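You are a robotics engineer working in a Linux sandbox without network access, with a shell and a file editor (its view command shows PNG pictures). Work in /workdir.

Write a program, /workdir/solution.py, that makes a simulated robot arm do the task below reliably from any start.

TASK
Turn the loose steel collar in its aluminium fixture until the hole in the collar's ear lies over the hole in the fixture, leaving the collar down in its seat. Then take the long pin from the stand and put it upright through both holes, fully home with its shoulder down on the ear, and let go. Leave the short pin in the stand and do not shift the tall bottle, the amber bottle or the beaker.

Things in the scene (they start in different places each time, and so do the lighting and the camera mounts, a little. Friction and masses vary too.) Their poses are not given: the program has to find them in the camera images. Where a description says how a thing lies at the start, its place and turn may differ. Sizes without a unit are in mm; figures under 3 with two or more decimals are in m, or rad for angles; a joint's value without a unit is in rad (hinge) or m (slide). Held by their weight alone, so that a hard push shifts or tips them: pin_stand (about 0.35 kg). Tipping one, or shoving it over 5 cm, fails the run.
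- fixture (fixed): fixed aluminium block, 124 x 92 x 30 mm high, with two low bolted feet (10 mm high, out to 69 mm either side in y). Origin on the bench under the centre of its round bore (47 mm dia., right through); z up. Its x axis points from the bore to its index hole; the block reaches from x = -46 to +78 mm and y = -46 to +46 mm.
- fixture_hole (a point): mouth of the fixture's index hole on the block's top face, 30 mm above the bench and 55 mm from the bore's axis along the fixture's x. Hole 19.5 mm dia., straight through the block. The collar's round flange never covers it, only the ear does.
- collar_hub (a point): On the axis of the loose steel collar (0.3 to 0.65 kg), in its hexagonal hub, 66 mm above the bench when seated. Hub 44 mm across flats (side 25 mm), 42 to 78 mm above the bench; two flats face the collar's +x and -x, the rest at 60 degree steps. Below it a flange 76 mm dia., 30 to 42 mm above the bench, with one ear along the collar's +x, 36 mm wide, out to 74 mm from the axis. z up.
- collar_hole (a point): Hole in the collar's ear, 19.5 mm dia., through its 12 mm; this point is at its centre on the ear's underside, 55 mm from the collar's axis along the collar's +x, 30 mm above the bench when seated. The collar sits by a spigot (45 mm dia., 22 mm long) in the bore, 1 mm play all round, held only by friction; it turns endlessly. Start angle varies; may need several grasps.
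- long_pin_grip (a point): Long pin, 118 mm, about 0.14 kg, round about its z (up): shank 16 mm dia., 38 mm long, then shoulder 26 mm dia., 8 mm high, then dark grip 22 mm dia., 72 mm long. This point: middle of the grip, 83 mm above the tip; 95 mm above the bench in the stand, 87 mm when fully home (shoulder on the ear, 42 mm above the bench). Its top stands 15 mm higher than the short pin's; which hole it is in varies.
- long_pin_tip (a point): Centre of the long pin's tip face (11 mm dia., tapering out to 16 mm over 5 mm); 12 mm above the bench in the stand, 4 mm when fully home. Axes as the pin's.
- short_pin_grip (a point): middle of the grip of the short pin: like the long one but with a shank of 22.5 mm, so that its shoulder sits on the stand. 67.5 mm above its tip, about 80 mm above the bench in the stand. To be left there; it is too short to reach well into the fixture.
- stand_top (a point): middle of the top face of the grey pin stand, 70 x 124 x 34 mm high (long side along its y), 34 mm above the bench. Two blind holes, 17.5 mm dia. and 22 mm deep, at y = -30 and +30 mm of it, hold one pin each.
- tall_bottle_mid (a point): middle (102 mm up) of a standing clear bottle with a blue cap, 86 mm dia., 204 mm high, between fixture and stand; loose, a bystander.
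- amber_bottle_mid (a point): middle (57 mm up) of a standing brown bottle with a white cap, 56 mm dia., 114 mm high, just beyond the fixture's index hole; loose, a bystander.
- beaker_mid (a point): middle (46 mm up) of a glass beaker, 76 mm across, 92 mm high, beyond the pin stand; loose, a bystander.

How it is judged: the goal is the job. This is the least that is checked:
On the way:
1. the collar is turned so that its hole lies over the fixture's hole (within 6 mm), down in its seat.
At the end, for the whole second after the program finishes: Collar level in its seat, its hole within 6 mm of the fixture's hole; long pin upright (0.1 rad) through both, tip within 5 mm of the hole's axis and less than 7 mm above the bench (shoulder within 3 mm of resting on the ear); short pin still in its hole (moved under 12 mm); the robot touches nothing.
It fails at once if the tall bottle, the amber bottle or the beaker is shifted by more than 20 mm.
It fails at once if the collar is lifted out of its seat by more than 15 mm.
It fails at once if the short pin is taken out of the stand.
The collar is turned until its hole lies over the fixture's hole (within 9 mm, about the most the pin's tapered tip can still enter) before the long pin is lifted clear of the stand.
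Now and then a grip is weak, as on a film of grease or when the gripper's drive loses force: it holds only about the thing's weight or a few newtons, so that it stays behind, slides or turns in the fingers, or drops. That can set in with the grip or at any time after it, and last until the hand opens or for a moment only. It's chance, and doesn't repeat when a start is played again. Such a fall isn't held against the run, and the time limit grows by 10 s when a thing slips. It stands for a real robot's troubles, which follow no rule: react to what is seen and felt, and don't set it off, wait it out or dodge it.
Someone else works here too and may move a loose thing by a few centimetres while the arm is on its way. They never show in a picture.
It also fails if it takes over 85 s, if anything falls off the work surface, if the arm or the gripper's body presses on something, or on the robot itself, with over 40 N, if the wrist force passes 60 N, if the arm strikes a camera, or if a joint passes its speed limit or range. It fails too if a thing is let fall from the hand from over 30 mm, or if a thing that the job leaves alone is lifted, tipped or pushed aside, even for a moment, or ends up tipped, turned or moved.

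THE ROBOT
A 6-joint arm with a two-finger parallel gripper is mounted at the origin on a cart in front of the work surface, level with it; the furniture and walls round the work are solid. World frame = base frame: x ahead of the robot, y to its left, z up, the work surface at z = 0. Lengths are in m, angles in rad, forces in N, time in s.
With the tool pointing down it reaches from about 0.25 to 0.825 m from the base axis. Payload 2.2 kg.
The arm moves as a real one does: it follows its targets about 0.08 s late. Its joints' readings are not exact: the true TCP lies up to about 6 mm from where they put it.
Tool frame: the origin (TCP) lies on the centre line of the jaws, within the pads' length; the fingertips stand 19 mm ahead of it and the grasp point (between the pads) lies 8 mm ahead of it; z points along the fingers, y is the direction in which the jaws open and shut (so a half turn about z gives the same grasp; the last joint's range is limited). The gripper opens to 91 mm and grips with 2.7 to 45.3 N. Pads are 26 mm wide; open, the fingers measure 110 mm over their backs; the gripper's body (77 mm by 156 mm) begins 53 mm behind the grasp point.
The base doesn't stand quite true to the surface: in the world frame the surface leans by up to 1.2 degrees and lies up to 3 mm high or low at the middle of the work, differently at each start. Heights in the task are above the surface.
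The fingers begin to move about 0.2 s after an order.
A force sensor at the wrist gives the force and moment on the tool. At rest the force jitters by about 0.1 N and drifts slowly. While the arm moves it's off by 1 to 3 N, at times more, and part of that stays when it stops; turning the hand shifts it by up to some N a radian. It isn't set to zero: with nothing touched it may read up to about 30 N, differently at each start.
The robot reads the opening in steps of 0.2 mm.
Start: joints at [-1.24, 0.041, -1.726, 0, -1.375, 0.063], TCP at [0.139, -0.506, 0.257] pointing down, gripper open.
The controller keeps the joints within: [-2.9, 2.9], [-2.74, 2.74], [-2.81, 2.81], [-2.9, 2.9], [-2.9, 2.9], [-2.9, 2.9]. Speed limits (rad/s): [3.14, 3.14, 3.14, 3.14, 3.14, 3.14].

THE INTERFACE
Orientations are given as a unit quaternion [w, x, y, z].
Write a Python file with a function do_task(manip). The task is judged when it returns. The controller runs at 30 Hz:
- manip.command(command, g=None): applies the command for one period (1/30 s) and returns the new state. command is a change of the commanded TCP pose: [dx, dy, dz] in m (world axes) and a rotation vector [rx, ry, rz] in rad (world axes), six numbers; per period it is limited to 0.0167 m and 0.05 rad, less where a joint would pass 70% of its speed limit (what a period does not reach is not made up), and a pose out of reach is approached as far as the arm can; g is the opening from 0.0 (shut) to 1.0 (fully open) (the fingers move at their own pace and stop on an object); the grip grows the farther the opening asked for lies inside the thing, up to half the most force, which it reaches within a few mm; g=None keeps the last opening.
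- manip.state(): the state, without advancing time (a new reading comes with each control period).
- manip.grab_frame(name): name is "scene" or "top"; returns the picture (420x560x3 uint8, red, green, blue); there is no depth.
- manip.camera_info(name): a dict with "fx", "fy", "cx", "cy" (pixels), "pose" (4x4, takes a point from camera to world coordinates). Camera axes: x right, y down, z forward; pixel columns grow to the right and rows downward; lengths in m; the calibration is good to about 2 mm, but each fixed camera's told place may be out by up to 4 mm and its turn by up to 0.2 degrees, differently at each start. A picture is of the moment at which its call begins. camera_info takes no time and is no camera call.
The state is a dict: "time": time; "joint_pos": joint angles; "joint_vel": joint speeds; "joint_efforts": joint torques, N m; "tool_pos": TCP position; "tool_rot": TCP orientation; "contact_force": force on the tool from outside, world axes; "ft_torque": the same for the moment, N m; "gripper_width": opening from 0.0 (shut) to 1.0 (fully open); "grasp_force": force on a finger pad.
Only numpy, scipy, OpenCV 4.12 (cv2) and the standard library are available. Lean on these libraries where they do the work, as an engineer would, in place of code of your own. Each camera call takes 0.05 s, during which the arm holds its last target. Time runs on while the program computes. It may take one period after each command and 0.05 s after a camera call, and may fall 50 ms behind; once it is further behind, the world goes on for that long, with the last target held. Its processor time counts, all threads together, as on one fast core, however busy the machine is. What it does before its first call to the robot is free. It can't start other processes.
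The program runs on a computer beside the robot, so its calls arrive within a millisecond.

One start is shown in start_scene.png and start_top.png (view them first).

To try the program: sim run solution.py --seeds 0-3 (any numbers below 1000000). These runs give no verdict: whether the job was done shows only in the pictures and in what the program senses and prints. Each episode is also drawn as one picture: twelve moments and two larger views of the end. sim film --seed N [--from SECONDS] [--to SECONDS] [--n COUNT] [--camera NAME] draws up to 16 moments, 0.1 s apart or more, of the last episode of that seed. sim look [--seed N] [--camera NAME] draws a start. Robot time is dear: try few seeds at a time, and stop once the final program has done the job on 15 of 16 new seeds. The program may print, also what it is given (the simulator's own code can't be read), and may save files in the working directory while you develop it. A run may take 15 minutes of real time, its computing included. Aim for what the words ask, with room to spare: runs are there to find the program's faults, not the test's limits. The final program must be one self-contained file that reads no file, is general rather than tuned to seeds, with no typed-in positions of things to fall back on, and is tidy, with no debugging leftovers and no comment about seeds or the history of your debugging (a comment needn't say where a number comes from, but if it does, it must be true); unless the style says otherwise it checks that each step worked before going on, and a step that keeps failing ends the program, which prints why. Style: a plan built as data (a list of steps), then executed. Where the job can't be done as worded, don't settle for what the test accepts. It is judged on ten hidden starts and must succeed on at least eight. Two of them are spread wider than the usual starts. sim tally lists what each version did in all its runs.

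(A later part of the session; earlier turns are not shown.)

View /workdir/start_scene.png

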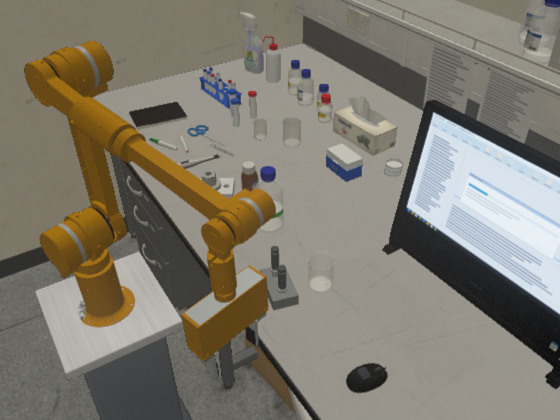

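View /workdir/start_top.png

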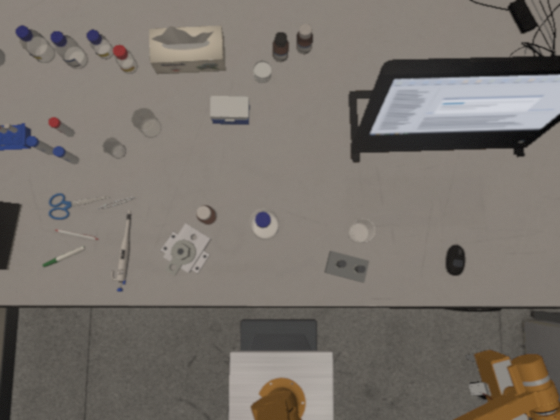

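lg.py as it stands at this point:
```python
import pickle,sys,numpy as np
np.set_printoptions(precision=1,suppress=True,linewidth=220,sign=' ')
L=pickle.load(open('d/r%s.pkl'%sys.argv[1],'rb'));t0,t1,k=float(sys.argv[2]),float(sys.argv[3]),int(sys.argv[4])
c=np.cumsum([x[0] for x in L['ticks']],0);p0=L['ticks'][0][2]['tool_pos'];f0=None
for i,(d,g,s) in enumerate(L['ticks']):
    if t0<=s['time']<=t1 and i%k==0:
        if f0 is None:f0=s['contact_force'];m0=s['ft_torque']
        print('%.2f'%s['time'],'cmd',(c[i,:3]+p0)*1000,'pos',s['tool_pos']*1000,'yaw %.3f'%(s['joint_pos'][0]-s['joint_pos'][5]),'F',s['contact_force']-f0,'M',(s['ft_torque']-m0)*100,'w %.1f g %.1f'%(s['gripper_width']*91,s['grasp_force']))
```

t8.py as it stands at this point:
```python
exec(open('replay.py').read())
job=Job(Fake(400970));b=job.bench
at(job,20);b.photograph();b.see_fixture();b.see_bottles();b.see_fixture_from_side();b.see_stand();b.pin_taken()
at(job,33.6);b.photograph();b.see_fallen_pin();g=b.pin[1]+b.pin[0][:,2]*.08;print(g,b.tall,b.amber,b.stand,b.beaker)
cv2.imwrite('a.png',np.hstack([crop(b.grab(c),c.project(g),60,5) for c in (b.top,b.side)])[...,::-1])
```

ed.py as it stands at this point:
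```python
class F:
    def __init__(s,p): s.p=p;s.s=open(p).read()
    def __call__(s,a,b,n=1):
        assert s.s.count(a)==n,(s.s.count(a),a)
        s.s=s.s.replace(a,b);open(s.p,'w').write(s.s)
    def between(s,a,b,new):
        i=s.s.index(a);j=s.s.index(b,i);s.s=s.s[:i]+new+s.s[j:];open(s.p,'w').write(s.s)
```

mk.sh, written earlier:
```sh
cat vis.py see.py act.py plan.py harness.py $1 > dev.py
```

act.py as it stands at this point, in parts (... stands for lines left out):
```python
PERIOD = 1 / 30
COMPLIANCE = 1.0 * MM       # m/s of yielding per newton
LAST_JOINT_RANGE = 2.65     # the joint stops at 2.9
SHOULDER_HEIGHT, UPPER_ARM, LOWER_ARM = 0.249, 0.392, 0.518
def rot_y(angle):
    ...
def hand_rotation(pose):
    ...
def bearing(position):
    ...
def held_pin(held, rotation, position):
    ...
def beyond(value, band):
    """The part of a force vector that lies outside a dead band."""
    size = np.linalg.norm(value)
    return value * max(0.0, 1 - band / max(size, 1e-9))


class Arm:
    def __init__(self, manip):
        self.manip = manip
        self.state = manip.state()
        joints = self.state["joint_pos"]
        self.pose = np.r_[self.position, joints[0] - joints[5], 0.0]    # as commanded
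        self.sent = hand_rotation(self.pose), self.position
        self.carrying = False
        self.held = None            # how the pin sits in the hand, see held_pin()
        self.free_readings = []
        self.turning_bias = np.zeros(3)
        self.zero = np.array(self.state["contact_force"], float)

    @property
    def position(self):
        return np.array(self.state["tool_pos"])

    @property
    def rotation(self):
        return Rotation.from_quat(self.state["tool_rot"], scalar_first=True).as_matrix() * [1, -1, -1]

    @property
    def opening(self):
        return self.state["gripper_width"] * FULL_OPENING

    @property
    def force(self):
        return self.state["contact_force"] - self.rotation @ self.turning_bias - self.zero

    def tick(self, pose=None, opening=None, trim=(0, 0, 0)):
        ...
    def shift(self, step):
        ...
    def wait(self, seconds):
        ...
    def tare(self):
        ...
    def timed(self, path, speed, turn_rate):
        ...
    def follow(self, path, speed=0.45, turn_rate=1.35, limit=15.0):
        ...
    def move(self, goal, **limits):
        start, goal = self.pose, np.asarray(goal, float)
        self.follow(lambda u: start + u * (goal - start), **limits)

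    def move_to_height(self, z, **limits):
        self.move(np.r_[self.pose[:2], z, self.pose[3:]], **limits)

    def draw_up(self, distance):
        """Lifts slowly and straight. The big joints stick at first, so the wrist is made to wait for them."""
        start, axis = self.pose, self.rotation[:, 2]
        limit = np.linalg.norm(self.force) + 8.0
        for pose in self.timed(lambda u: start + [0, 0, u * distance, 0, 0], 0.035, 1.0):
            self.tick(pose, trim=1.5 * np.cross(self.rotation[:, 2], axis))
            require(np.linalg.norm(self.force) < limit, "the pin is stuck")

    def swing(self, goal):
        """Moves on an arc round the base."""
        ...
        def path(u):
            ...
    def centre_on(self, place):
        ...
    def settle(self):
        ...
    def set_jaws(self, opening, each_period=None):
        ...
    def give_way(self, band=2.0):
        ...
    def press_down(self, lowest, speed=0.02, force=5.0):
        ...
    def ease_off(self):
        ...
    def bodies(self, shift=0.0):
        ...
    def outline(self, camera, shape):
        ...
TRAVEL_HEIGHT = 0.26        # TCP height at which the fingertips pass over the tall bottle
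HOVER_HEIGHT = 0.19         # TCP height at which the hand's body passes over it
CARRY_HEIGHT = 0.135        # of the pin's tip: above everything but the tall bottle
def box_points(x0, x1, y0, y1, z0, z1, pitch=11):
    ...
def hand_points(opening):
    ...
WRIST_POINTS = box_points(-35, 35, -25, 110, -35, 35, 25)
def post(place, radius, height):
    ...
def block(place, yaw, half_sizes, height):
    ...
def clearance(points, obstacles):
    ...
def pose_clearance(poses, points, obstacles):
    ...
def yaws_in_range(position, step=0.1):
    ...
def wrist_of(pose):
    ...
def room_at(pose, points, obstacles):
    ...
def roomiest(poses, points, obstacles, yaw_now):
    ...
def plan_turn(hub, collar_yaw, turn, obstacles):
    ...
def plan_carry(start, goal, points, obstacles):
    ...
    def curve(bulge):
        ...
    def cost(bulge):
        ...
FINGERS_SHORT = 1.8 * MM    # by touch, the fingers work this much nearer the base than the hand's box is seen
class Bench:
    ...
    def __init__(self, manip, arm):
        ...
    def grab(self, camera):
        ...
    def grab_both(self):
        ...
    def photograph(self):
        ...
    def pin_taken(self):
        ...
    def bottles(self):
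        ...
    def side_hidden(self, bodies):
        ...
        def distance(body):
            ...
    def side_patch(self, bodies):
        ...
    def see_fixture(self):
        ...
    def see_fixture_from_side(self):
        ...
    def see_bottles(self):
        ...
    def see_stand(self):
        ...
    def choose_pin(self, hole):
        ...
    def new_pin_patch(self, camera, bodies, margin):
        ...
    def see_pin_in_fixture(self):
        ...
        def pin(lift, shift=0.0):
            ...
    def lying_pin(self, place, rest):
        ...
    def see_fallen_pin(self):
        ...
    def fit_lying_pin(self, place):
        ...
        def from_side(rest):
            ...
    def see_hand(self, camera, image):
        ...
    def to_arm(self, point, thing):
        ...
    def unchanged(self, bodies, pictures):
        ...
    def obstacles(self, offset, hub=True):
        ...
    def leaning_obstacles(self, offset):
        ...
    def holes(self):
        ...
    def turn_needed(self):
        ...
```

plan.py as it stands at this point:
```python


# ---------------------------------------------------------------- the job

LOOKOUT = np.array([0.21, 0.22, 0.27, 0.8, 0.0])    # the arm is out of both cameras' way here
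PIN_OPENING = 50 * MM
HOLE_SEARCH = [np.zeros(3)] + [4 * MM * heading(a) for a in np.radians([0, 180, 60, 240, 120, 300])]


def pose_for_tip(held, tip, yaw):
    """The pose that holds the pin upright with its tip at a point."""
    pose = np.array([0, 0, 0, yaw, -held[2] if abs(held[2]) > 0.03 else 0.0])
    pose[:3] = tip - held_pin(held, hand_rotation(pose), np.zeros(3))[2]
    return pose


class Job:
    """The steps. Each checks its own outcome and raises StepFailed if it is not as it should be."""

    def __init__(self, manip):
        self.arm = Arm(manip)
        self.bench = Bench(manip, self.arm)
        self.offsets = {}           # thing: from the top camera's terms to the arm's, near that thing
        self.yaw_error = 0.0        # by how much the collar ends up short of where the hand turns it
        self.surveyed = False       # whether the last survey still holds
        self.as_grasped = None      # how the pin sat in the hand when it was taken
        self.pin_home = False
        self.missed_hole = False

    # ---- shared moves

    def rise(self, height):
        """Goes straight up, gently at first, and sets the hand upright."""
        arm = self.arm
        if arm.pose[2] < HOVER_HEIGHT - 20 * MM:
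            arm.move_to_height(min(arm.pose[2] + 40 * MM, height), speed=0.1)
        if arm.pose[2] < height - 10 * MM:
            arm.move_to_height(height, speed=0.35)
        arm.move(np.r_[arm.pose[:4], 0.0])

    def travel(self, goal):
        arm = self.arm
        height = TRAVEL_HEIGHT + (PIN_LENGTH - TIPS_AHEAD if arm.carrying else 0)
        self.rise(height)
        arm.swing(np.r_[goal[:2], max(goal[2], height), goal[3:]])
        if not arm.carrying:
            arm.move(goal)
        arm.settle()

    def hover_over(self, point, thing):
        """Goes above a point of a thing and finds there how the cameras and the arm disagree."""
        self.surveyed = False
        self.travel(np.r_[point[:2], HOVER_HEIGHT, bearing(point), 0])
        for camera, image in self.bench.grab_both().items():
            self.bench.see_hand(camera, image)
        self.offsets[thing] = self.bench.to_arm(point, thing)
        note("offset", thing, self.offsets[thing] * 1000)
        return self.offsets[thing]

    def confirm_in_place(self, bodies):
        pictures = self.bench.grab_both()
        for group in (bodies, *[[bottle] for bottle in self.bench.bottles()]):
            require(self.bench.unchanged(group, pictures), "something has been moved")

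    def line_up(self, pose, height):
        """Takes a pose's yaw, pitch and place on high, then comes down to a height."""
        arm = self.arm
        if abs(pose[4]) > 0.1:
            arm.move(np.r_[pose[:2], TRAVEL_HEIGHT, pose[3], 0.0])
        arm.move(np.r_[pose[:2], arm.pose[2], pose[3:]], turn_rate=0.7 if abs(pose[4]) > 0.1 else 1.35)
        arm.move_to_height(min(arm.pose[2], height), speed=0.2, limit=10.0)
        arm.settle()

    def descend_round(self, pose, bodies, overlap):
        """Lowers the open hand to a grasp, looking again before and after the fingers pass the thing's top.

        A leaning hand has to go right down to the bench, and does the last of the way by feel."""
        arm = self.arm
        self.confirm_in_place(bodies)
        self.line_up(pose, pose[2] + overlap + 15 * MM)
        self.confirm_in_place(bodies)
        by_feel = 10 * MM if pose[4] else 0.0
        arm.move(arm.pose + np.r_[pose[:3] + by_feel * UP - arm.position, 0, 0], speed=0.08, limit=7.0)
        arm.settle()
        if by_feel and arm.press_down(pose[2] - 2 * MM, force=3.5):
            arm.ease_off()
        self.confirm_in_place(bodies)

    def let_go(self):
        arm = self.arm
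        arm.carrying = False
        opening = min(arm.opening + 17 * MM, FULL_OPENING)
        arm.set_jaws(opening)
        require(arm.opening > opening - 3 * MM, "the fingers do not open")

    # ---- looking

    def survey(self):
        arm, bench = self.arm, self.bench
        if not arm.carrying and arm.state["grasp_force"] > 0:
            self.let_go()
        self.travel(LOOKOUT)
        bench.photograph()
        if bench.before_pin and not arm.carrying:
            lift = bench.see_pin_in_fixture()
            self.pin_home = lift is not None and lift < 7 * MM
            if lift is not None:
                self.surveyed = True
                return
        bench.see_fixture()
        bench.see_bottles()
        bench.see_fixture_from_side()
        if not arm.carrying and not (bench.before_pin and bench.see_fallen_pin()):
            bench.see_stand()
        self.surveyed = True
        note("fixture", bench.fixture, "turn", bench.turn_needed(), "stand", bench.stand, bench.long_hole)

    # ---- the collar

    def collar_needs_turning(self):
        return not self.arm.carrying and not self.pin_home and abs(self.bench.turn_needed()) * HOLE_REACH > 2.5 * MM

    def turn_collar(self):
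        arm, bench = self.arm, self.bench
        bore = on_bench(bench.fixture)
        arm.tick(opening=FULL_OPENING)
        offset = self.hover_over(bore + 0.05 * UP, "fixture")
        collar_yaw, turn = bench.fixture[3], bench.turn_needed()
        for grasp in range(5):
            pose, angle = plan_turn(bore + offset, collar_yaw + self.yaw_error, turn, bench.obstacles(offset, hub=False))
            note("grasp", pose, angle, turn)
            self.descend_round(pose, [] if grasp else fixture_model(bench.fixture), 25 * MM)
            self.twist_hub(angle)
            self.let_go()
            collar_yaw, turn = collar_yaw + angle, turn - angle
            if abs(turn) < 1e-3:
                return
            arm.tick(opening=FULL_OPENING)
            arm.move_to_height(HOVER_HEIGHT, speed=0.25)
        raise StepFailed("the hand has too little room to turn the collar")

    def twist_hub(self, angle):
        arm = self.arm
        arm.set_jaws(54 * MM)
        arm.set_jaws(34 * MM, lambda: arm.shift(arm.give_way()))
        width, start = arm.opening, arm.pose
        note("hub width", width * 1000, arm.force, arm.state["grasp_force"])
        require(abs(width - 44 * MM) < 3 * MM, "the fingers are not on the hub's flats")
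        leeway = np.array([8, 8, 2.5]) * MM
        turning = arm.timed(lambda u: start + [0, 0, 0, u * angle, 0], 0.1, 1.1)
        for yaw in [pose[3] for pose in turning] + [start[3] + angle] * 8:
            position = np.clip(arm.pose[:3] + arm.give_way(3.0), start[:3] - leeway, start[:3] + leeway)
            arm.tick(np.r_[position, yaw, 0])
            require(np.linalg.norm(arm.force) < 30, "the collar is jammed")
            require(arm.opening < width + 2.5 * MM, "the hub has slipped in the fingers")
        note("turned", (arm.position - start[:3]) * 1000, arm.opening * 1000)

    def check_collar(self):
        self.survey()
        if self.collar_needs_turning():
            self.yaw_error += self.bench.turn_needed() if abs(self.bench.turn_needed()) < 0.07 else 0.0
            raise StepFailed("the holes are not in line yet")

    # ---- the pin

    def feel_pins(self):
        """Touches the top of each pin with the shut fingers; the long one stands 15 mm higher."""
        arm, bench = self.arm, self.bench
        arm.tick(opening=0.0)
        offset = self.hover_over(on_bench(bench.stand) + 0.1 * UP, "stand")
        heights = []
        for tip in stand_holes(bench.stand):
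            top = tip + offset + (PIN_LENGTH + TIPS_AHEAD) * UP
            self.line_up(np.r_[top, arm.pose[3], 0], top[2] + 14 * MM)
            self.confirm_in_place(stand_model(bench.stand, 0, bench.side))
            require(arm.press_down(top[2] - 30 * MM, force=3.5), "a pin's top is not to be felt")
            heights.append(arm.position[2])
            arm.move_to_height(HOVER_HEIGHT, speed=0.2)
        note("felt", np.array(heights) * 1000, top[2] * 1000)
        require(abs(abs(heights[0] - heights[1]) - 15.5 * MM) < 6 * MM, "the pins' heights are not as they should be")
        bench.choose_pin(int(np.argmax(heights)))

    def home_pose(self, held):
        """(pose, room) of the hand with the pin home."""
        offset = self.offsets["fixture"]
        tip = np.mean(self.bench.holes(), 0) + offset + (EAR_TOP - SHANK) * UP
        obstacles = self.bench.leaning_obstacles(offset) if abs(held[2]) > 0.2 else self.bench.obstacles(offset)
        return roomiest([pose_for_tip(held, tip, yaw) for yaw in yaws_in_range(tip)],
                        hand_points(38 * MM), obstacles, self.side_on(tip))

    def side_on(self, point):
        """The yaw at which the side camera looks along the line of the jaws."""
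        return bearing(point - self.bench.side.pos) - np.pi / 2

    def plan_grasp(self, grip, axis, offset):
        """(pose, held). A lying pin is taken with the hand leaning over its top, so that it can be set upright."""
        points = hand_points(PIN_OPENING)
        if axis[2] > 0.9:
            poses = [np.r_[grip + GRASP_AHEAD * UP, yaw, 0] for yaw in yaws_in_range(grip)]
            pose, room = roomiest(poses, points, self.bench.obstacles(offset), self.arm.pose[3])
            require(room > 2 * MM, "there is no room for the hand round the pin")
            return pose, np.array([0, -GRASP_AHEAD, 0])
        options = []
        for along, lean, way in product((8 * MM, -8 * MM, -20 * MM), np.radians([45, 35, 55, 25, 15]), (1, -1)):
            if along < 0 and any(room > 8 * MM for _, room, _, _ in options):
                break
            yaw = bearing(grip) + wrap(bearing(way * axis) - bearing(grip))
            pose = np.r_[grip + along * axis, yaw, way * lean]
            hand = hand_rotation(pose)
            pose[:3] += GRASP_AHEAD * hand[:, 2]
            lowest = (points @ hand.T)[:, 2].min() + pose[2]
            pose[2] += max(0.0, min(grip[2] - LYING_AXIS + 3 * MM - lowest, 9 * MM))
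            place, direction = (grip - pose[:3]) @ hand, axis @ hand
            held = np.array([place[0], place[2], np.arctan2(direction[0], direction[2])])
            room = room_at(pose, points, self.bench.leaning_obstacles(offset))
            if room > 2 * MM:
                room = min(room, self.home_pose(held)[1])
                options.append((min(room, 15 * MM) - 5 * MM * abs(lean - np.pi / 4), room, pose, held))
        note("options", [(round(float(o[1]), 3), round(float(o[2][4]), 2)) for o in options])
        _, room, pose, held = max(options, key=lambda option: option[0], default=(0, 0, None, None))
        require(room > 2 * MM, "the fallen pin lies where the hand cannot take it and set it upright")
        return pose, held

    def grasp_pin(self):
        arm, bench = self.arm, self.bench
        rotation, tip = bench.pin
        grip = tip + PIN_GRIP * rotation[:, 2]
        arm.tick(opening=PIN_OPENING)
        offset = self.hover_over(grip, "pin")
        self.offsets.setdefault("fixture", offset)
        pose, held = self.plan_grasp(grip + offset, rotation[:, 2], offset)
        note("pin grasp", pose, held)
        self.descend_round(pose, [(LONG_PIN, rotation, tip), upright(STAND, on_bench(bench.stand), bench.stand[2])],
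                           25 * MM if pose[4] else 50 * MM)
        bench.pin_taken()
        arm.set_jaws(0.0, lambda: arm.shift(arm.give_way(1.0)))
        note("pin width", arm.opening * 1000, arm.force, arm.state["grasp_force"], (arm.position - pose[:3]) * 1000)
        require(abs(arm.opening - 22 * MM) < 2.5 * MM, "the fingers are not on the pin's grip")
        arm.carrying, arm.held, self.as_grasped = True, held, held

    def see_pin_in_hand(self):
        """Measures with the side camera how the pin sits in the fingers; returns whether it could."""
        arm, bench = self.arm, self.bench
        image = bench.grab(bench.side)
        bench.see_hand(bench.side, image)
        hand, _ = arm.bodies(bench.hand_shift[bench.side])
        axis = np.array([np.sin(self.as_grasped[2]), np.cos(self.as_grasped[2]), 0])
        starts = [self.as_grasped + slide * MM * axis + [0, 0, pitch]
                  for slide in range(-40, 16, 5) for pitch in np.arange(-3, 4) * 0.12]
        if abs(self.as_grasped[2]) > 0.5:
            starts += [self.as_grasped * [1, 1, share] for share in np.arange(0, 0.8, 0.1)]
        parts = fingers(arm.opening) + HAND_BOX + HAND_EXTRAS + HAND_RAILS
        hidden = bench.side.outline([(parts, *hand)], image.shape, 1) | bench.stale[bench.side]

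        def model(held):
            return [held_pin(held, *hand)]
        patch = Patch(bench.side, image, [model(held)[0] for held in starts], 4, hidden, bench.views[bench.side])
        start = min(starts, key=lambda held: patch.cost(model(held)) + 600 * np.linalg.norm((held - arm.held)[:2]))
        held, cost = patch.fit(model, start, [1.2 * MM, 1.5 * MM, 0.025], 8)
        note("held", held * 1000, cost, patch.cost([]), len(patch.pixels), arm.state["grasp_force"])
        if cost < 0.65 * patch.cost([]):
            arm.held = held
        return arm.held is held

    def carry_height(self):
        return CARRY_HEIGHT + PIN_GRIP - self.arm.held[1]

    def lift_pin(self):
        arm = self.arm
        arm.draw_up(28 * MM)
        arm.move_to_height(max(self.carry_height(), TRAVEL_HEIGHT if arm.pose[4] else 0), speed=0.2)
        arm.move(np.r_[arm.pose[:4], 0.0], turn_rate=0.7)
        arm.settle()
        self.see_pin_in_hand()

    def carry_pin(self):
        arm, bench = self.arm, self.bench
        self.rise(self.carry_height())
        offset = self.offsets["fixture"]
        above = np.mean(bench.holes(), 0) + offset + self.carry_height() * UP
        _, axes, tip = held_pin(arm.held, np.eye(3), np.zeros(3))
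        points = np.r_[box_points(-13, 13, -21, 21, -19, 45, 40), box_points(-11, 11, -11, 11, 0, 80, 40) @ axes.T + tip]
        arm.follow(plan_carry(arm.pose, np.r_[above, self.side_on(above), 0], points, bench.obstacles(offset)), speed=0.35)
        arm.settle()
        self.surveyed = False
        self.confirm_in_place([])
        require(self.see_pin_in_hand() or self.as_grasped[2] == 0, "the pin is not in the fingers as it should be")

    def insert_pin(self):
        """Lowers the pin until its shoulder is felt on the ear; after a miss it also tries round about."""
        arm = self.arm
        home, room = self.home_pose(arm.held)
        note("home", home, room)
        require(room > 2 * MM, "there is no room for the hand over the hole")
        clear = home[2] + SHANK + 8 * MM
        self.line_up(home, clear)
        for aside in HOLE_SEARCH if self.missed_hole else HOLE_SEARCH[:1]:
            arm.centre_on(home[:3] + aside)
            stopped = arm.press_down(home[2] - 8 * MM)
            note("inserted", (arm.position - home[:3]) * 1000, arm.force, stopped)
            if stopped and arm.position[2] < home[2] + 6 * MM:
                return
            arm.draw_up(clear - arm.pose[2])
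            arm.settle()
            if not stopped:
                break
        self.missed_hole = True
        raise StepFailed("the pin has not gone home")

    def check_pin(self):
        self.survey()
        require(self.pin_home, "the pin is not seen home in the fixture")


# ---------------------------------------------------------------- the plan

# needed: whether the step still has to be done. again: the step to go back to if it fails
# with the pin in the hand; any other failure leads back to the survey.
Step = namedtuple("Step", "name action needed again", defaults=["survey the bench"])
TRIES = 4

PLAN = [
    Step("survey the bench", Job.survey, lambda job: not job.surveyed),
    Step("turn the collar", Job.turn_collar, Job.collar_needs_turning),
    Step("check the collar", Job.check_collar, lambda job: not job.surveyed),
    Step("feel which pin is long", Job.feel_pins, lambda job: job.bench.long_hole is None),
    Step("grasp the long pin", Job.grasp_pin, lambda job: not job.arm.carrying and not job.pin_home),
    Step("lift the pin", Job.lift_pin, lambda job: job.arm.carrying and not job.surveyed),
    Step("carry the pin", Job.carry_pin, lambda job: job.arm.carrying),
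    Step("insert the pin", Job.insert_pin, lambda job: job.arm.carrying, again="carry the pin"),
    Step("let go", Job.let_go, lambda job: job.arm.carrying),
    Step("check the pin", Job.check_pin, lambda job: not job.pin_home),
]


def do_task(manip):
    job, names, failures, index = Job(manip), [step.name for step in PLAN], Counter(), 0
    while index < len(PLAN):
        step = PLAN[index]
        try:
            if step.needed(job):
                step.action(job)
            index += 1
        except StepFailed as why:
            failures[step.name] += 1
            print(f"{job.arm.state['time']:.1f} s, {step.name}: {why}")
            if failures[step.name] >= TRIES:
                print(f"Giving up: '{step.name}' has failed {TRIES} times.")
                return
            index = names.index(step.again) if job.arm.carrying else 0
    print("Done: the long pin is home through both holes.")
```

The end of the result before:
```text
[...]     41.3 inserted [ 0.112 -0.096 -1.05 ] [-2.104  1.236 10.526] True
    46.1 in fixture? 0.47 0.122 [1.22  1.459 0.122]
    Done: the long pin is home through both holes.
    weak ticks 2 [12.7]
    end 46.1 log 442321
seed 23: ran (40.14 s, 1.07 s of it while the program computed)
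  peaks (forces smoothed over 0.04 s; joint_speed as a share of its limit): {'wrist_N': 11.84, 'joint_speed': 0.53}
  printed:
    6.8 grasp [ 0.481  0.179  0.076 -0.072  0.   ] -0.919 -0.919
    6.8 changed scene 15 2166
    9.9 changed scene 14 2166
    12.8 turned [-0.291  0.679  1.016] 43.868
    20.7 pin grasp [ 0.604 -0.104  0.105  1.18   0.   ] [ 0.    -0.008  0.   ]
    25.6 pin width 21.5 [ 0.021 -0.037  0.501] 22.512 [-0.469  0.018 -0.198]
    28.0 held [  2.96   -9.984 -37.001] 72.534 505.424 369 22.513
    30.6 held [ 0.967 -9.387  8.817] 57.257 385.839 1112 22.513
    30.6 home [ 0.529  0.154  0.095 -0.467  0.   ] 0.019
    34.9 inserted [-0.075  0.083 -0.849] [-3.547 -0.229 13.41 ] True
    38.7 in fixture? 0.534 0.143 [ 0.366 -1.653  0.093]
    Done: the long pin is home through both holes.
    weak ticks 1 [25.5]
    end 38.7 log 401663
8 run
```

```bash
cd /workdir; python3 lg.py 391238 30.4 32.4 2; python3 lg.py 416474 44.5 47.7 3; sim tally | tail -3; cat > t8.py <<'E'
exec(open('replay.py').read())
V=[]
for k,t0,t in [(416474,20,42.3),(405293,19,32.8),(444249,31,51.6)]:
    job=Job(Fake(k));at(job,t0);b=job.bench;b.photograph();at(job,t)
    job.arm.held=job.as_grasped=np.array([0,-.008,0]) if k!=444249 else np.array([.002,-.019,-.99]);job.see_pin_in_hand();im=b.grab(b.side);c=b.side.project(job.arm.position-[0,0,.03])
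    hand,_=job.arm.bodies(b.hand_shift[b.side]);m=b.side.outline([held_pin(job.arm.held,*hand)],im.shape);i2=im.copy();i2[dilate(m,1)&~m]=(255,0,0)
    V.append(np.hstack([crop(im,c,40,5),crop(i2,c,40,5),crop(b.views[b.side],c,40,5)]))
cv2.imwrite('a.png',np.vstack(V)[...,::-1])
E
python3 t8.py
```

View /workdir/a.png

```text
30.40 cmd [ 613.9  320.6  103.5] pos [ 614.1  319.9  104.1] yaw -1.570 F [ 0.  0.  0.] M [ 0.  0.  0.] w 43.2 g 0.0
30.47 cmd [ 613.9  320.6  103.5] pos [ 614.1  319.9  104.1] yaw -1.570 F [ 0.   0.   0.1] M [-0.7  0.6 -0.3] w 36.2 g 0.0
30.53 cmd [ 613.9  320.6  103.5] pos [ 614.1  319.9  104.1] yaw -1.570 F [ 0.   0.   0.1] M [-0.9  0.6 -0.4] w 29.0 g 0.0
30.60 cmd [ 613.9  320.6  103.5] pos [ 614.1  319.9  104.1] yaw -1.570 F [ 1.1 -0.3 -0.1] M [ -3.8 -25.9  -0.3] w 21.7 g 8.0
30.67 cmd [ 613.9  320.6  103.5] pos [ 614.1  319.9  104.1] yaw -1.570 F [ 0.2 -0.   0.2] M [-0.3 -4.1 -0.6] w 21.5 g 22.6
30.73 cmd [ 613.9  320.6  103.6] pos [ 614.1  319.9  104.1] yaw -1.570 F [ 0.2  0.1  0.2] M [-0.8 -4.  -0.1] w 21.5 g 22.6
30.80 cmd [ 613.9  320.6  104. ] pos [ 614.1  319.9  104.1] yaw -1.570 F [ 0.6  0.   0.2] M [ -0.6 -13.4  -0.7] w 21.5 g 12.7
30.87 cmd [ 613.9  320.6  104.9] pos [ 614.1  319.9  104.1] yaw -1.570 F [ 0.3 -0.2  0.3] M [-0.5 -7.3 -0.4] w 21.8 g 2.7
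30.93 cmd [ 613.9  320.6  106.1] pos [ 614.1  319.9  104.1] yaw -1.570 F [ 0.3 -0.2  0.2] M [-1.1 -7.1 -0.7] w 21.8 g 2.4
31.00 cmd [ 613.9  320.6  107.7] pos [ 614.1  319.9  104.1] yaw -1.570 F [ 0.2 -0.2  0.1] M [-0.6 -7.1  0. ] w 21.8 g 2.4
31.07 cmd [ 614.   320.6  109.5] pos [ 613.7  319.6  104.1] yaw -1.570 F [ 0.7  0.1 -1. ] M [ -0.7 -12.9  -0.3] w 21.8 g 2.4
31.13 cmd [ 615.2  321.3  111.5] pos [ 613.1  319.3  105.1] yaw -1.570 F [ 0.7  0.2 -0.9] M [ -1.7 -22.3   0. ] w 22.0 g 2.4
31.20 cmd [ 614.9  321.1  113.6] pos [ 613.1  319.3  107. ] yaw -1.570 F [ 0.6  0.4 -0. ] M [  0.5 -20.4   0.8] w 22.0 g 2.4
31.27 cmd [ 614.8  321.1  115.8] pos [ 612.7  319.   109.4] yaw -1.570 F [ 0.3  0.3 -0.4] M [ -1.6 -23.5  -0.1] w 22.2 g 2.4
31.33 cmd [ 614.8  321.1  118.1] pos [ 613.1  319.3  112.8] yaw -1.570 F [ 0.3  0.8 -0.8] M [ -0.3 -15.8  -0.9] w 22.0 g 2.4
31.40 cmd [ 614.2  320.7  120.3] pos [ 613.6  319.6  116.3] yaw -1.570 F [ 0.6 -0.2 -0.8] M [-1.  -9.4 -0.9] w 21.8 g 2.4
31.47 cmd [ 614.1  320.7  122.5] pos [ 613.6  319.6  119.5] yaw -1.570 F [ 0.1 -0.3 -1. ] M [-1.1 -8.   0. ] w 21.8 g 2.4
31.53 cmd [ 614.2  320.7  124.6] pos [ 613.8  319.7  122.2] yaw -1.570 F [ 0.8  0.4 -0.7] M [-0.9 -8.7  0.2] w 21.8 g 2.4
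31.60 cmd [ 613.9  320.5  126.5] pos [ 614.   319.8  124.6] yaw -1.570 F [ 0.5  0.2 -0.5] M [-0.5 -7.5 -0. ] w 21.8 g 2.4
31.67 cmd [ 614.   320.6  128.1] pos [ 613.9  319.8  126.8] yaw -1.570 F [ 0.6  0.4 -0.2] M [-1.3 -6.6  0.1] w 21.8 g 2.4
31.73 cmd [ 614.   320.6  129.5] pos [ 614.   319.8  128.6] yaw -1.570 F [ 0.2 -0.   0.2] M [-1.1 -6.8  0.8] w 21.8 g 2.4
31.80 cmd [ 613.8  320.5  130.6] pos [ 614.1  319.9  130.1] yaw -1.570 F [ 0.3 -0.3 -0.4] M [-0.5 -6.5 -0.2] w 21.8 g 2.4
31.87 cmd [ 613.9  320.5  131.3] pos [ 614.   319.9  131.3] yaw -1.570 F [-0.   0.6 -0.3] M [-1.6 -5.8 -0. ] w 21.8 g 2.4
31.93 cmd [ 613.9  320.5  131.5] pos [ 614.1  319.9  132. ] yaw -1.570 F [ 0.5  0.1 -0.2] M [-0.5 -5.4 -0.2] w 21.8 g 2.4
32.00 cmd [ 613.9  320.6  133.5] pos [ 614.1  319.9  132.4] yaw -1.570 F [ 0.6  0.6 -0.3] M [ 0.  -6.4  0.1] w 21.8 g 2.4
32.07 cmd [ 613.9  320.6  138.8] pos [ 613.8  319.7  133.8] yaw -1.570 F [ 0.2  0.7 -1. ] M [-0.9 -5.8  0.6] w 21.8 g 2.4
32.13 cmd [ 613.9  320.6  146.9] pos [ 613.4  319.6  138.2] yaw -1.570 F [ 0.   0.2 -1.1] M [-1.5 -4.8 -0.1] w 21.8 g 2.4
32.20 cmd [ 613.9  320.6  157. ] pos [ 613.3  319.9  146.1] yaw -1.570 F [ 1.  -0.6 -0.8] M [-0.4  0.1  0.7] w 21.7 g 2.4
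32.27 cmd [ 613.9  320.6  168.4] pos [ 613.5  320.2  156.6] yaw -1.569 F [ 0.6 -0.6 -0.3] M [-1.3  0.3 -0. ] w 16.3 g 0.0
32.33 cmd [ 613.9  320.6  175.2] pos [ 613.8  320.4  168.5] yaw -1.569 F [ 1.  -0.3  1.1] M [-1.3  2.3 -0.2] w 4.5 g 0.0
32.40 cmd [ 613.9  320.6  182.2] pos [ 614.7  320.9  178. ] yaw -1.569 F [ 0.5 -0.6  1.3] M [ 1.  -2.2  0.1] w 1.0 g 0.0
44.57 cmd [ 622.3 -118.4  139.1] pos [ 622.2 -119.2  140. ] yaw -0.041 F [ 0.  0.  0.] M [ 0.  0.  0.] w 21.5 g 22.4
44.67 cmd [ 622.3 -118.4  137.1] pos [ 622.9 -118.9  139.9] yaw -0.041 F [-0.5  0.7  0.1] M [ 0.9 -0.2 -0.7] w 21.5 g 22.4
44.77 cmd [ 622.3 -118.4  135.1] pos [ 623.2 -118.9  139.1] yaw -0.041 F [-0.5  0.7  0.1] M [ 0.9 -0.5  0. ] w 21.5 g 22.4
44.87 cmd [ 622.3 -118.4  133.1] pos [ 622.8 -118.8  136.7] yaw -0.041 F [ 0.1  0.8 -0. ] M [ 1.   0.7 -0.8] w 21.5 g 22.4
44.97 cmd [ 622.3 -118.4  131.1] pos [ 622.6 -118.8  134.1] yaw -0.041 F [-0.5  1.   0.1] M [ 1.   0.6 -0.8] w 21.5 g 22.4
45.07 cmd [ 622.3 -118.4  129.1] pos [ 622.5 -118.8  131.7] yaw -0.041 F [-0.6  0.2  0.2] M [ 0.6 -0.7  0.6] w 21.5 g 22.4
45.17 cmd [ 622.3 -118.4  127.1] pos [ 622.8 -118.8  129.7] yaw -0.041 F [ 0.7  1.3  0.8] M [ 10.1 -18.3  -1.9] w 21.5 g 22.4
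45.27 cmd [ 622.4 -118.4  125.1] pos [ 622.9 -118.8  127.9] yaw -0.041 F [ 1.   1.6  1.1] M [ 14.7 -32.1  -1.5] w 21.5 g 22.4
45.37 cmd [ 622.4 -118.3  123.1] pos [ 623.  -118.8  125.7] yaw -0.041 F [ 1.   0.7  0.2] M [ 11.7 -41.   -1.5] w 21.5 g 22.4
45.47 cmd [ 622.4 -118.3  121.1] pos [ 622.9 -118.8  123.7] yaw -0.041 F [ 2.1  1.3  0.3] M [ 12.5 -49.3  -0.9] w 21.5 g 22.4
45.57 cmd [ 622.5 -118.3  119.1] pos [ 622.9 -118.8  121.6] yaw -0.041 F [ 1.9  0.8  0.3] M [ 11.6 -53.6  -1.1] w 21.5 g 22.4
45.67 cmd [ 622.6 -118.3  117.1] pos [ 623.  -118.7  119.8] yaw -0.041 F [ 2.4  2.3  1.6] M [ 47.3 -54.   -3.5] w 21.5 g 22.4
45.77 cmd [ 622.7 -118.1  116.3] pos [ 623.3 -118.2  118.1] yaw -0.041 F [ 2.6  3.5  2.5] M [ 64.4 -61.4  -4.7] w 21.5 g 22.4
45.87 cmd [ 622.9 -117.9  116. ] pos [ 623.4 -118.   117.5] yaw -0.041 F [ 2.8  3.   2.6] M [ 61.3 -66.   -4.2] w 21.5 g 22.4
45.97 cmd [ 623.1 -117.7  115.8] pos [ 623.4 -117.8  117.1] yaw -0.041 F [ 2.9  3.1  2.4] M [ 67.1 -67.2  -5.9] w 21.5 g 22.4
46.07 cmd [ 623.3 -117.5  115.6] pos [ 623.4 -117.7  116.7] yaw -0.041 F [ 2.9  3.3  3.1] M [ 71.7 -70.8  -6.5] w 21.5 g 22.4
46.17 cmd [ 623.6 -117.2  115.4] pos [ 623.4 -117.6  116.3] yaw -0.041 F [ 3.1  3.   2.9] M [ 61.9 -70.2  -5.2] w 21.5 g 22.5
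46.27 cmd [ 623.8 -117.   114.6] pos [ 623.2 -117.4  115.6] yaw -0.042 F [ 2.9  3.4  0.4] M [ 66.6 -77.5  -5.5] w 21.5 g 22.5
46.37 cmd [ 623.9 -116.8  112.6] pos [ 623.6 -117.4  114.4] yaw -0.042 F [ 1.4  2.7  0.5] M [ 55.8 -62.8  -5.2] w 21.5 g 22.5
46.47 cmd [ 624.  -116.7  110.6] pos [ 624.  -117.5  112.8] yaw -0.042 F [ 1.3  2.8  0.7] M [ 46.9 -41.3  -4.3] w 21.5 g 22.5
46.57 cmd [ 624.1 -116.6  108.6] pos [ 623.9 -117.5  110.6] yaw -0.042 F [ 1.9  2.3  0.7] M [ 46.3 -47.   -4. ] w 21.5 g 22.5
46.67 cmd [ 624.2 -116.5  106.6] pos [ 623.9 -117.5  108.6] yaw -0.042 F [ 1.5  2.4  0.3] M [ 44.4 -45.4  -4.7] w 21.5 g 22.5
46.77 cmd [ 624.2 -116.4  104.6] pos [ 624.  -117.2  106.6] yaw -0.042 F [ 1.2  1.5  0.2] M [ 23.1 -34.7  -2.5] w 21.5 g 22.5
46.87 cmd [ 624.2 -116.4  102.6] pos [ 624.  -117.2  104.6] yaw -0.042 F [ 0.8  0.7  0.5] M [ 14.2 -30.2  -2.9] w 21.5 g 22.5
46.97 cmd [ 624.2 -116.4  100.6] pos [ 624.  -117.2  102.7] yaw -0.042 F [ 0.4  1.3  0.8] M [ 12.6 -26.1  -1.5] w 21.5 g 22.5
47.07 cmd [ 624.2 -116.4   98.6] pos [ 624.  -117.1  100.7] yaw -0.042 F [ 0.3  1.   1. ] M [ 11.1 -22.2  -1.7] w 21.5 g 22.5
47.17 cmd [ 624.2 -116.4   96.6] pos [ 624.1 -117.    98.7] yaw -0.042 F [ 0.4  0.7  0.6] M [ 10.7 -19.7  -1.7] w 21.5 g 22.5
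47.27 cmd [ 624.2 -116.4   94.6] pos [ 624.1 -117.    96.7] yaw -0.042 F [ 0.5  0.4  0.4] M [  9.7 -15.6  -0.7] w 21.5 g 22.5
47.37 cmd [ 624.2 -116.4   94.1] pos [ 624.2 -117.    96.2] yaw -0.042 F [-2.   1.2  9.8] M [18.  40.6 -0.9] w 21.5 g 22.5
47.47 cmd [ 624.  -116.3   94.6] pos [ 624.2 -117.    96.2] yaw -0.042 F [-2.   1.2  9.8] M [15.3 42.2 -1. ] w 21.5 g 22.5
47.57 cmd [ 623.8 -116.2   95.1] pos [ 624.2 -117.    96.2] yaw -0.042 F [-2.1  0.9  9.8] M [13.7 42.6 -0.8] w 21.5 g 22.5
47.67 cmd [ 623.8 -116.2   95.2] pos [ 624.2 -117.    96.2] yaw -0.042 F [-2.1  0.9 10. ] M [11.8 42.8 -0.9] w 21.5 g 22.5
version 9, dev.py: 2 runs, on seeds 13,15; peak wrist force 12 N, highest fall 114 mm, largest shift of a thing to be left alone 3 mm
version 10, dev.py: 8 runs, on seeds 16-23; peak wrist force 12 N, highest fall 0 mm, largest shift of a thing to be left alone 3 mm
The program as it stands hasn't run.
hand scene [-1.142  1.873  1.243] 0.655 0.228
held [ -2.294  -6.286 -33.484] 102.119 176.704 1224 22.435
hand scene [-3.349  2.086  0.07 ] 0.657 0.406
held [ 0.386 -8.387 24.69 ] 347.809 643.992 1187 22.574
hand scene [-2.396  2.474  1.147] 0.656 0.444
held [  -4.735  -19.536 -952.795] 422.171 752.148 1865 22.212
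```

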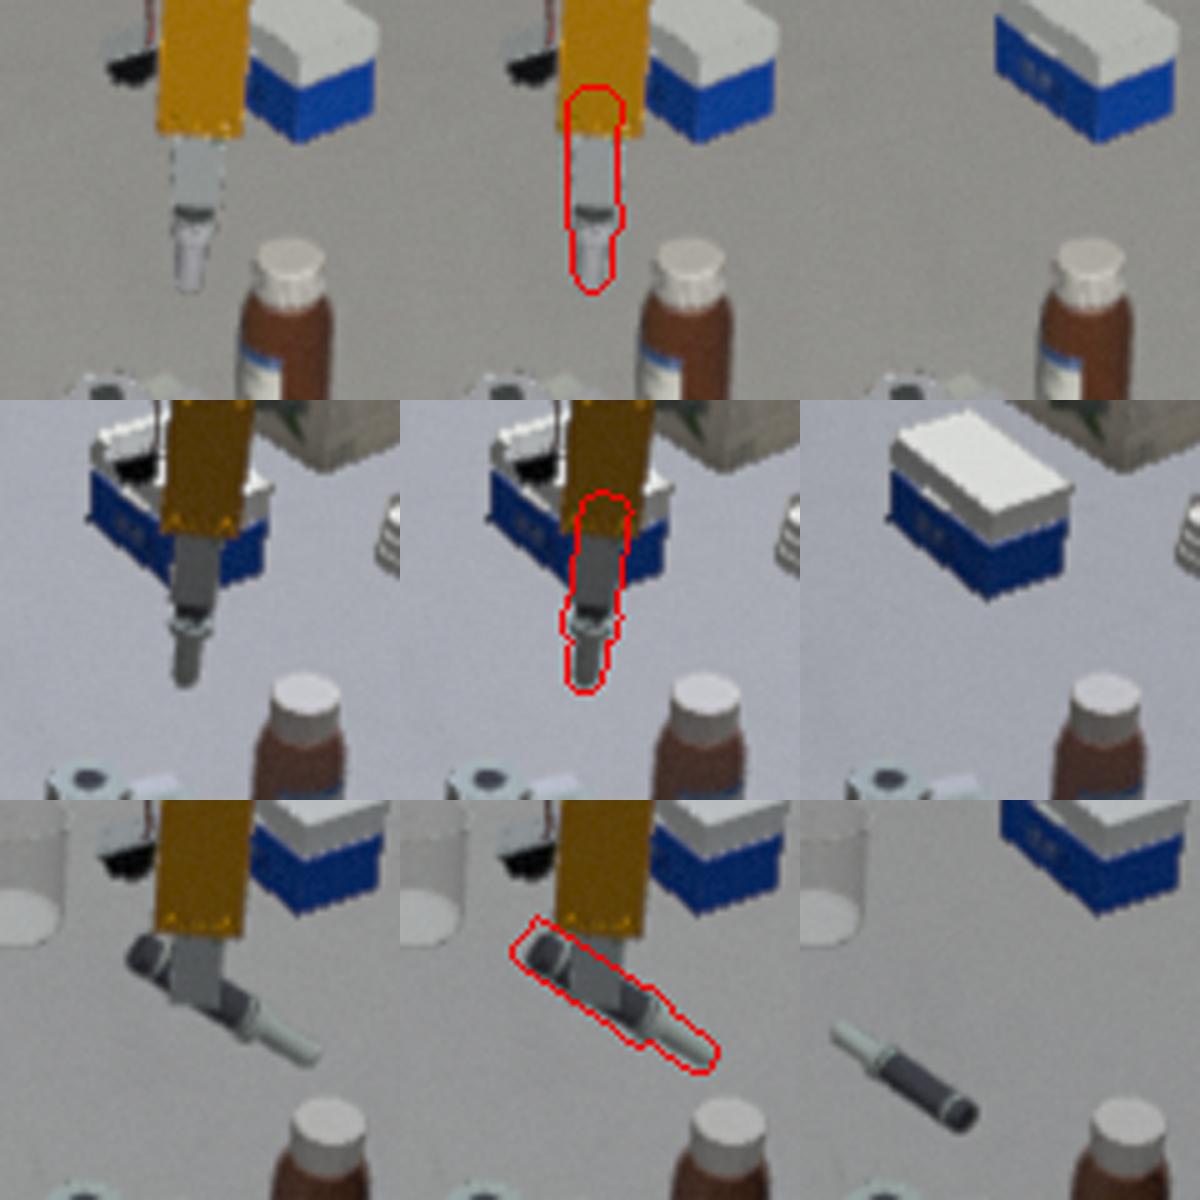

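```bash
cd /workdir; python3 - <<'E'
from ed import F
a=F('act.py');p=F('plan.py')
a('''    def draw_up(self, distance):
        """Lifts slowly and straight. The big joints stick at first, so the wrist is made to wait for them."""''','''    def draw_up(self, distance, until=lambda: False):
        """Lifts slowly and straight. The big joints stick at first, so the wrist is made to wait for them."""''')
a('''"the pin is stuck")
''','''"the pin is stuck")
            if until():
                return
''')
a('''    @property
    def force(self):''','''    @property
    def pad_force(self):
        return self.state["grasp_force"]

    @property
    def force(self):''')
p('''arm.state["grasp_force"] > 0:''','arm.pad_force > 0:')
p('''        arm.set_jaws(0.0, lambda: arm.shift(arm.give_way(1.0)))
        note("pin width", arm.opening * 1000, arm.force, arm.state["grasp_force"], (arm.position - pose[:3]) * 1000)
        require(abs(arm.opening - 22 * MM) < 2.5 * MM, "the fingers are not on the pin's grip")
        arm.carrying, arm.held, self.as_grasped = True, held, held
''','''        arm.held = self.as_grasped = held
        self.close_on_pin()

    def close_on_pin(self):
        arm = self.arm
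        arm.set_jaws(0.0, lambda: arm.shift(arm.give_way(1.0)))
        note("pin width", arm.opening * 1000, arm.force, arm.pad_force)
        require(abs(arm.opening - 22 * MM) < 2.5 * MM, "the fingers are not on the pin's grip")
        arm.carrying = True
''')
p('''        arm.draw_up(28 * MM)
''','''        grasp = arm.pose
        for _ in range(TRIES):
            arm.draw_up(24 * MM, until=lambda: arm.pad_force < FIRM_GRIP)
            if arm.pad_force >= FIRM_GRIP:
                break
            print(f"{arm.state['time']:.1f} s, the grip is weak: setting the pin back to take it again")
            arm.press_down(grasp[2] + 1 * MM, force=3.5)
            self.let_go()
            arm.move(grasp, speed=0.05, limit=7.0)
            self.close_on_pin()
        else:
            self.let_go()
            raise StepFailed("the grip stays weak")
''')
p("PIN_OPENING = 50 * MM\n","PIN_OPENING = 50 * MM\nFIRM_GRIP = 10.0            # N on a pad\nTIME_LIMIT = 85.0\nTRIES = 4\n")
p('''defaults=["survey the bench"])
TRIES = 4
''','''defaults=["survey the bench"])
''')
p('''        note("held",''','''        pitch = self.as_grasped[2]
        if abs(held[2] - pitch) < 0.1:      # too little of the pin shows to trust so small a turn
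            place, cost = patch.fit(lambda place: model(np.r_[place, pitch]), held[:2], [1.2 * MM, 1.5 * MM])
            held = np.r_[place, pitch]
        note("held",''')
p("-held[2] if abs(held[2]) > 0.03 else 0.0]","-held[2]]")
p('''            if stopped and arm.position[2] < home[2] + 6 * MM:
                return
''','''            if arm.position[2] < home[2] + 6 * MM:
                self.felt_home = stopped
                return
''')
p('''            if not stopped:
                break
''','')
p('''        """Lowers the pin until its shoulder is felt on the ear; after a miss it also tries round about."""''','''        """Lowers the pin to its full depth; after a miss it also tries round about.

        The shoulder is felt on the ear unless the grip is so weak that the fingers slide on down the pin."""''')
p("        self.missed_hole = False\n","        self.missed_hole = False\n        self.felt_home = False\n")
p('''    def check_pin(self):
        self.survey()
''','''    def check_pin(self):
        if self.felt_home and self.arm.state["time"] > TIME_LIMIT - 8:
            print("No time for a last look; the pin was felt to go home.")
            self.rise(HOVER_HEIGHT)
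            return
        self.survey()
''')
p('''        arm, bench = self.arm, self.bench
        if not arm.carrying and arm.pad''','''        arm, bench = self.arm, self.bench
        self.surveyed = False
        if not arm.carrying and arm.pad''')
p('''    def confirm_in_place(self, bodies):
        pictures = self.bench.grab_both()
        for group in (bodies, *[[bottle] for bottle in self.bench.bottles()]):
            require(self.bench.unchanged(group, pictures), "something has been moved")
''','''    def confirm_in_place(self, things):
        """Checks that the things, each a list of bodies, and the bottles are still where they were seen."""
        pictures = self.bench.grab_both()
        for bodies in things + [[bottle] for bottle in self.bench.bottles()]:
            require(self.bench.unchanged(bodies, pictures), "something has been moved")
''')
p("def descend_round(self, pose, bodies, overlap)","def descend_round(self, pose, things, overlap)")
p("self.confirm_in_place(bodies)","self.confirm_in_place(things)",3)
p("[] if grasp else fixture_model(bench.fixture)","[] if grasp else [fixture_model(bench.fixture)]")
p("self.confirm_in_place(stand_model(bench.stand, 0, bench.side))","self.confirm_in_place([stand_model(bench.stand, 0, bench.side)])")
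p('''        self.descend_round(pose, [(LONG_PIN, rotation, tip), upright(STAND, on_bench(bench.stand), bench.stand[2])],
                           25 * MM if pose[4] else 50 * MM)''','''        things = [[(LONG_PIN, rotation, tip)], [upright(STAND, on_bench(bench.stand), bench.stand[2])],
                  fixture_model(bench.fixture)]
        self.descend_round(pose, things, 25 * MM if pose[4] else 50 * MM)''')
E
cat > t11.py <<'E'
exec(open('replay.py').read())
def note(*a):pass
import os
for f in sorted(glob.glob('d/r*.pkl'),key=os.path.getmtime):
    k=f[3:-4];job=Job(Fake(k));b=job.bench;R=[]
    fr=[x[1]['time'] for x in job.arm.manip.L['frames'] if x[0]=='top' and x[1]['tool_pos'][0]<.27][:2]
    for t in fr:
        at(job,t);b.photograph();b.see_fixture();b.see_bottles();b.see_stand();R.append(np.r_[b.stand[:2],b.tall[:2],b.amber[:2],b.beaker[:2]])
    print(k,np.round((R[-1]-R[0])*1000))
E
python3 t11.py; sh mk.sh; sim run dev.py --seeds 101,109,110,123 | egrep -v "fixture \[|drawn|offset|hub width|lift 0"
```

```text
445499 [0. 0. 0. 0. 0. 0. 0. 0.]
402466 [ 0. -0.  0.  0.  0. -0.  0.  0.]
394503 [-0. -0.  0. -0.  0.  0.  0.  0.]
435065 [-0. -0. -1. -1. -0. -0.  0.  0.]
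430901 [ 0.  0. -0. -0.  0.  0.  0.  0.]
416538 [-0.  0. -0.  0. -0. -0.  0.  0.]
412024 [ 0. -0.  0. -0. -0.  0.  0.  0.]
415944 [ 0. -0.  0. -0. -0. -0.  0.  0.]
390832 [-0.  0. -0.  0.  0. -0.  0.  0.]
390507 [-0. -0. -0.  0.  0. -0.  0.  0.]
400970 [-0. -0. -0. -0.  0.  0.  0.  0.]
444249 [ 0.  0. -0.  1. -0.  0.  0.  0.]
373714 [ 0. -0.  0.  0.  0. -0.  0.  0.]
418949 [ 0. -0.  0.  0.  0.  0.  0.  0.]
405293 [ 0. -0.  0. -0.  0. -0.  0.  0.]
391238 [-0. -0. -0. -1.  0.  0.  0.  0.]
452280 [ 0. -0. -0.  0. -0. -0.  0.  0.]
442321 [ 0. -0. -1.  0.  0. -0. -3. -0.]
416474 [ 0. -0.  0.  0. -0.  0. -0. -3.]
401663 [-0.  0.  0. -0.  0.  0.  0.  0.]
seed 101: ran (46.05 s, 1.05 s of it while the program computed)
  peaks (forces smoothed over 0.04 s; joint_speed as a share of its limit): {'wrist_N': 11.04, 'joint_speed': 0.45}
  printed:
    7.5 grasp [ 0.498 -0.104  0.073  0.473  0.   ] -2.99 -2.99
    16.6 turned [0.484 0.193 1.98 ] 43.868
    25.6 pin grasp [ 0.626  0.245  0.098 -1.477  0.   ] [ 0.    -0.008  0.   ]
    31.0 pin width 21.5 [0.513 0.017 0.111] 22.352
    33.2 held [-3.168 -9.817  0.   ] 56.125 281.926 439 22.349
    35.3 held [-1.861 -7.002  0.   ] 115.379 422.42 1198 22.348
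    35.3 home [ 0.554 -0.097  0.09   0.076 -0.   ] 0.021
    40.2 inserted [0.326 0.27  1.111] [-3.952  0.466 12.26 ] True
    44.6 in fixture? 0.482 0.145 [-2.136  1.852 -0.355]
    Done: the long pin is home through both holes.
    weak ticks 2 [12.1]
    end 44.6 log 379724
seed 109: ran (42.8 s, 1.13 s of it while the program computed)
  peaks (forces smoothed over 0.04 s; joint_speed as a share of its limit): {'wrist_N': 10.51, 'joint_speed': 0.43}
  printed:
    7.4 grasp [ 0.499 -0.029  0.079 -1.882  0.   ] 1.801 1.801
    15.9 turned [0.43  0.042 2.162] 43.868
    22.6 pin grasp [0.598 0.267 0.1   1.67  0.   ] [ 0.    -0.008  0.   ]
    27.4 pin width 21.5 [0.074 0.139 0.523] 22.523
    29.7 held [ 2.146 -9.106  0.   ] 54.127 305.864 459 22.523
    32.7 held [ 0.004 -7.969  0.   ] 116.403 404.076 1212 22.523
    32.7 home [ 0.543 -0.06   0.097 -0.66  -0.   ] 0.018
    37.1 inserted [0.777 0.624 0.174] [-2.433  0.116 11.623] True
    41.3 in fixture? 0.478 0.155 [-0.468  2.21  -0.125]
    Done: the long pin is home through both holes.
    weak ticks 2 [16.1]
    end 41.3 log 396671
seed 110: ran (50.42 s, 1.12 s of it while the program computed)
  peaks (forces smoothed over 0.04 s; joint_speed as a share of its limit): {'wrist_N': 11.74, 'joint_speed': 0.47}
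  printed:
    7.7 grasp [ 0.479 -0.151  0.074 -0.646  0.   ] -0.911 -0.911
    13.6 turned [0.351 0.25  1.254] 43.868
    27.5 felt [153.6   138.044] 149.0
    29.4 pin grasp [ 0.665  0.163  0.1   -1.81   0.   ] [ 0.    -0.008  0.   ]
    35.0 pin width 21.5 [-0.129 -0.023  0.18 ] 22.54
    37.3 held [-6.757 -5.79   0.   ] 54.668 399.189 416 22.541
    39.5 held [-3.053 -4.923  0.   ] 67.558 386.839 1290 22.541
    39.5 home [ 0.537 -0.151  0.089 -0.025 -0.   ] 0.022
    44.4 inserted [ 0.039 -0.284 -0.12 ] [-2.525  1.026 12.496] True
    48.9 in fixture? 0.46 0.101 [-1.598 -0.064 -0.233]
    Done: the long pin is home through both holes.
    weak ticks 1 [34.9]
    end 48.9 log 379887
seed 123: ran (37.71 s, 1.04 s of it while the program computed)
  peaks (forces smoothed over 0.04 s; joint_speed as a share of its limit): {'wrist_N': 14.54, 'joint_speed': 0.45}
  printed:
    7.1 grasp [ 0.44  -0.046  0.078 -0.316  0.   ] 1.528 1.528
    13.7 turned [ 0.037 -0.985  0.461] 44.041
    20.0 pin grasp [0.515 0.256 0.104 0.512 0.   ] [ 0.    -0.008  0.   ]
    23.6 pin width 21.327 [-0.153  0.113  0.068] 22.625
    25.8 held [-3.557 -6.079  0.   ] 37.164 282.44 459 22.624
    27.8 held [-1.199 -6.525  0.   ] 108.428 482.706 1210 22.624
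    27.8 home [ 0.493 -0.066  0.094 -0.581 -0.   ] 0.011
    32.2 inserted [-0.145 -0.09   0.593] [-2.447 -2.082 15.358] True
    36.2 in fixture? 0.469 0.048 [-0.613  0.022 -0.062]
    Done: the long pin is home through both holes.
    weak ticks 1 [23.5]
    end 36.2 log 421212
4 run
```

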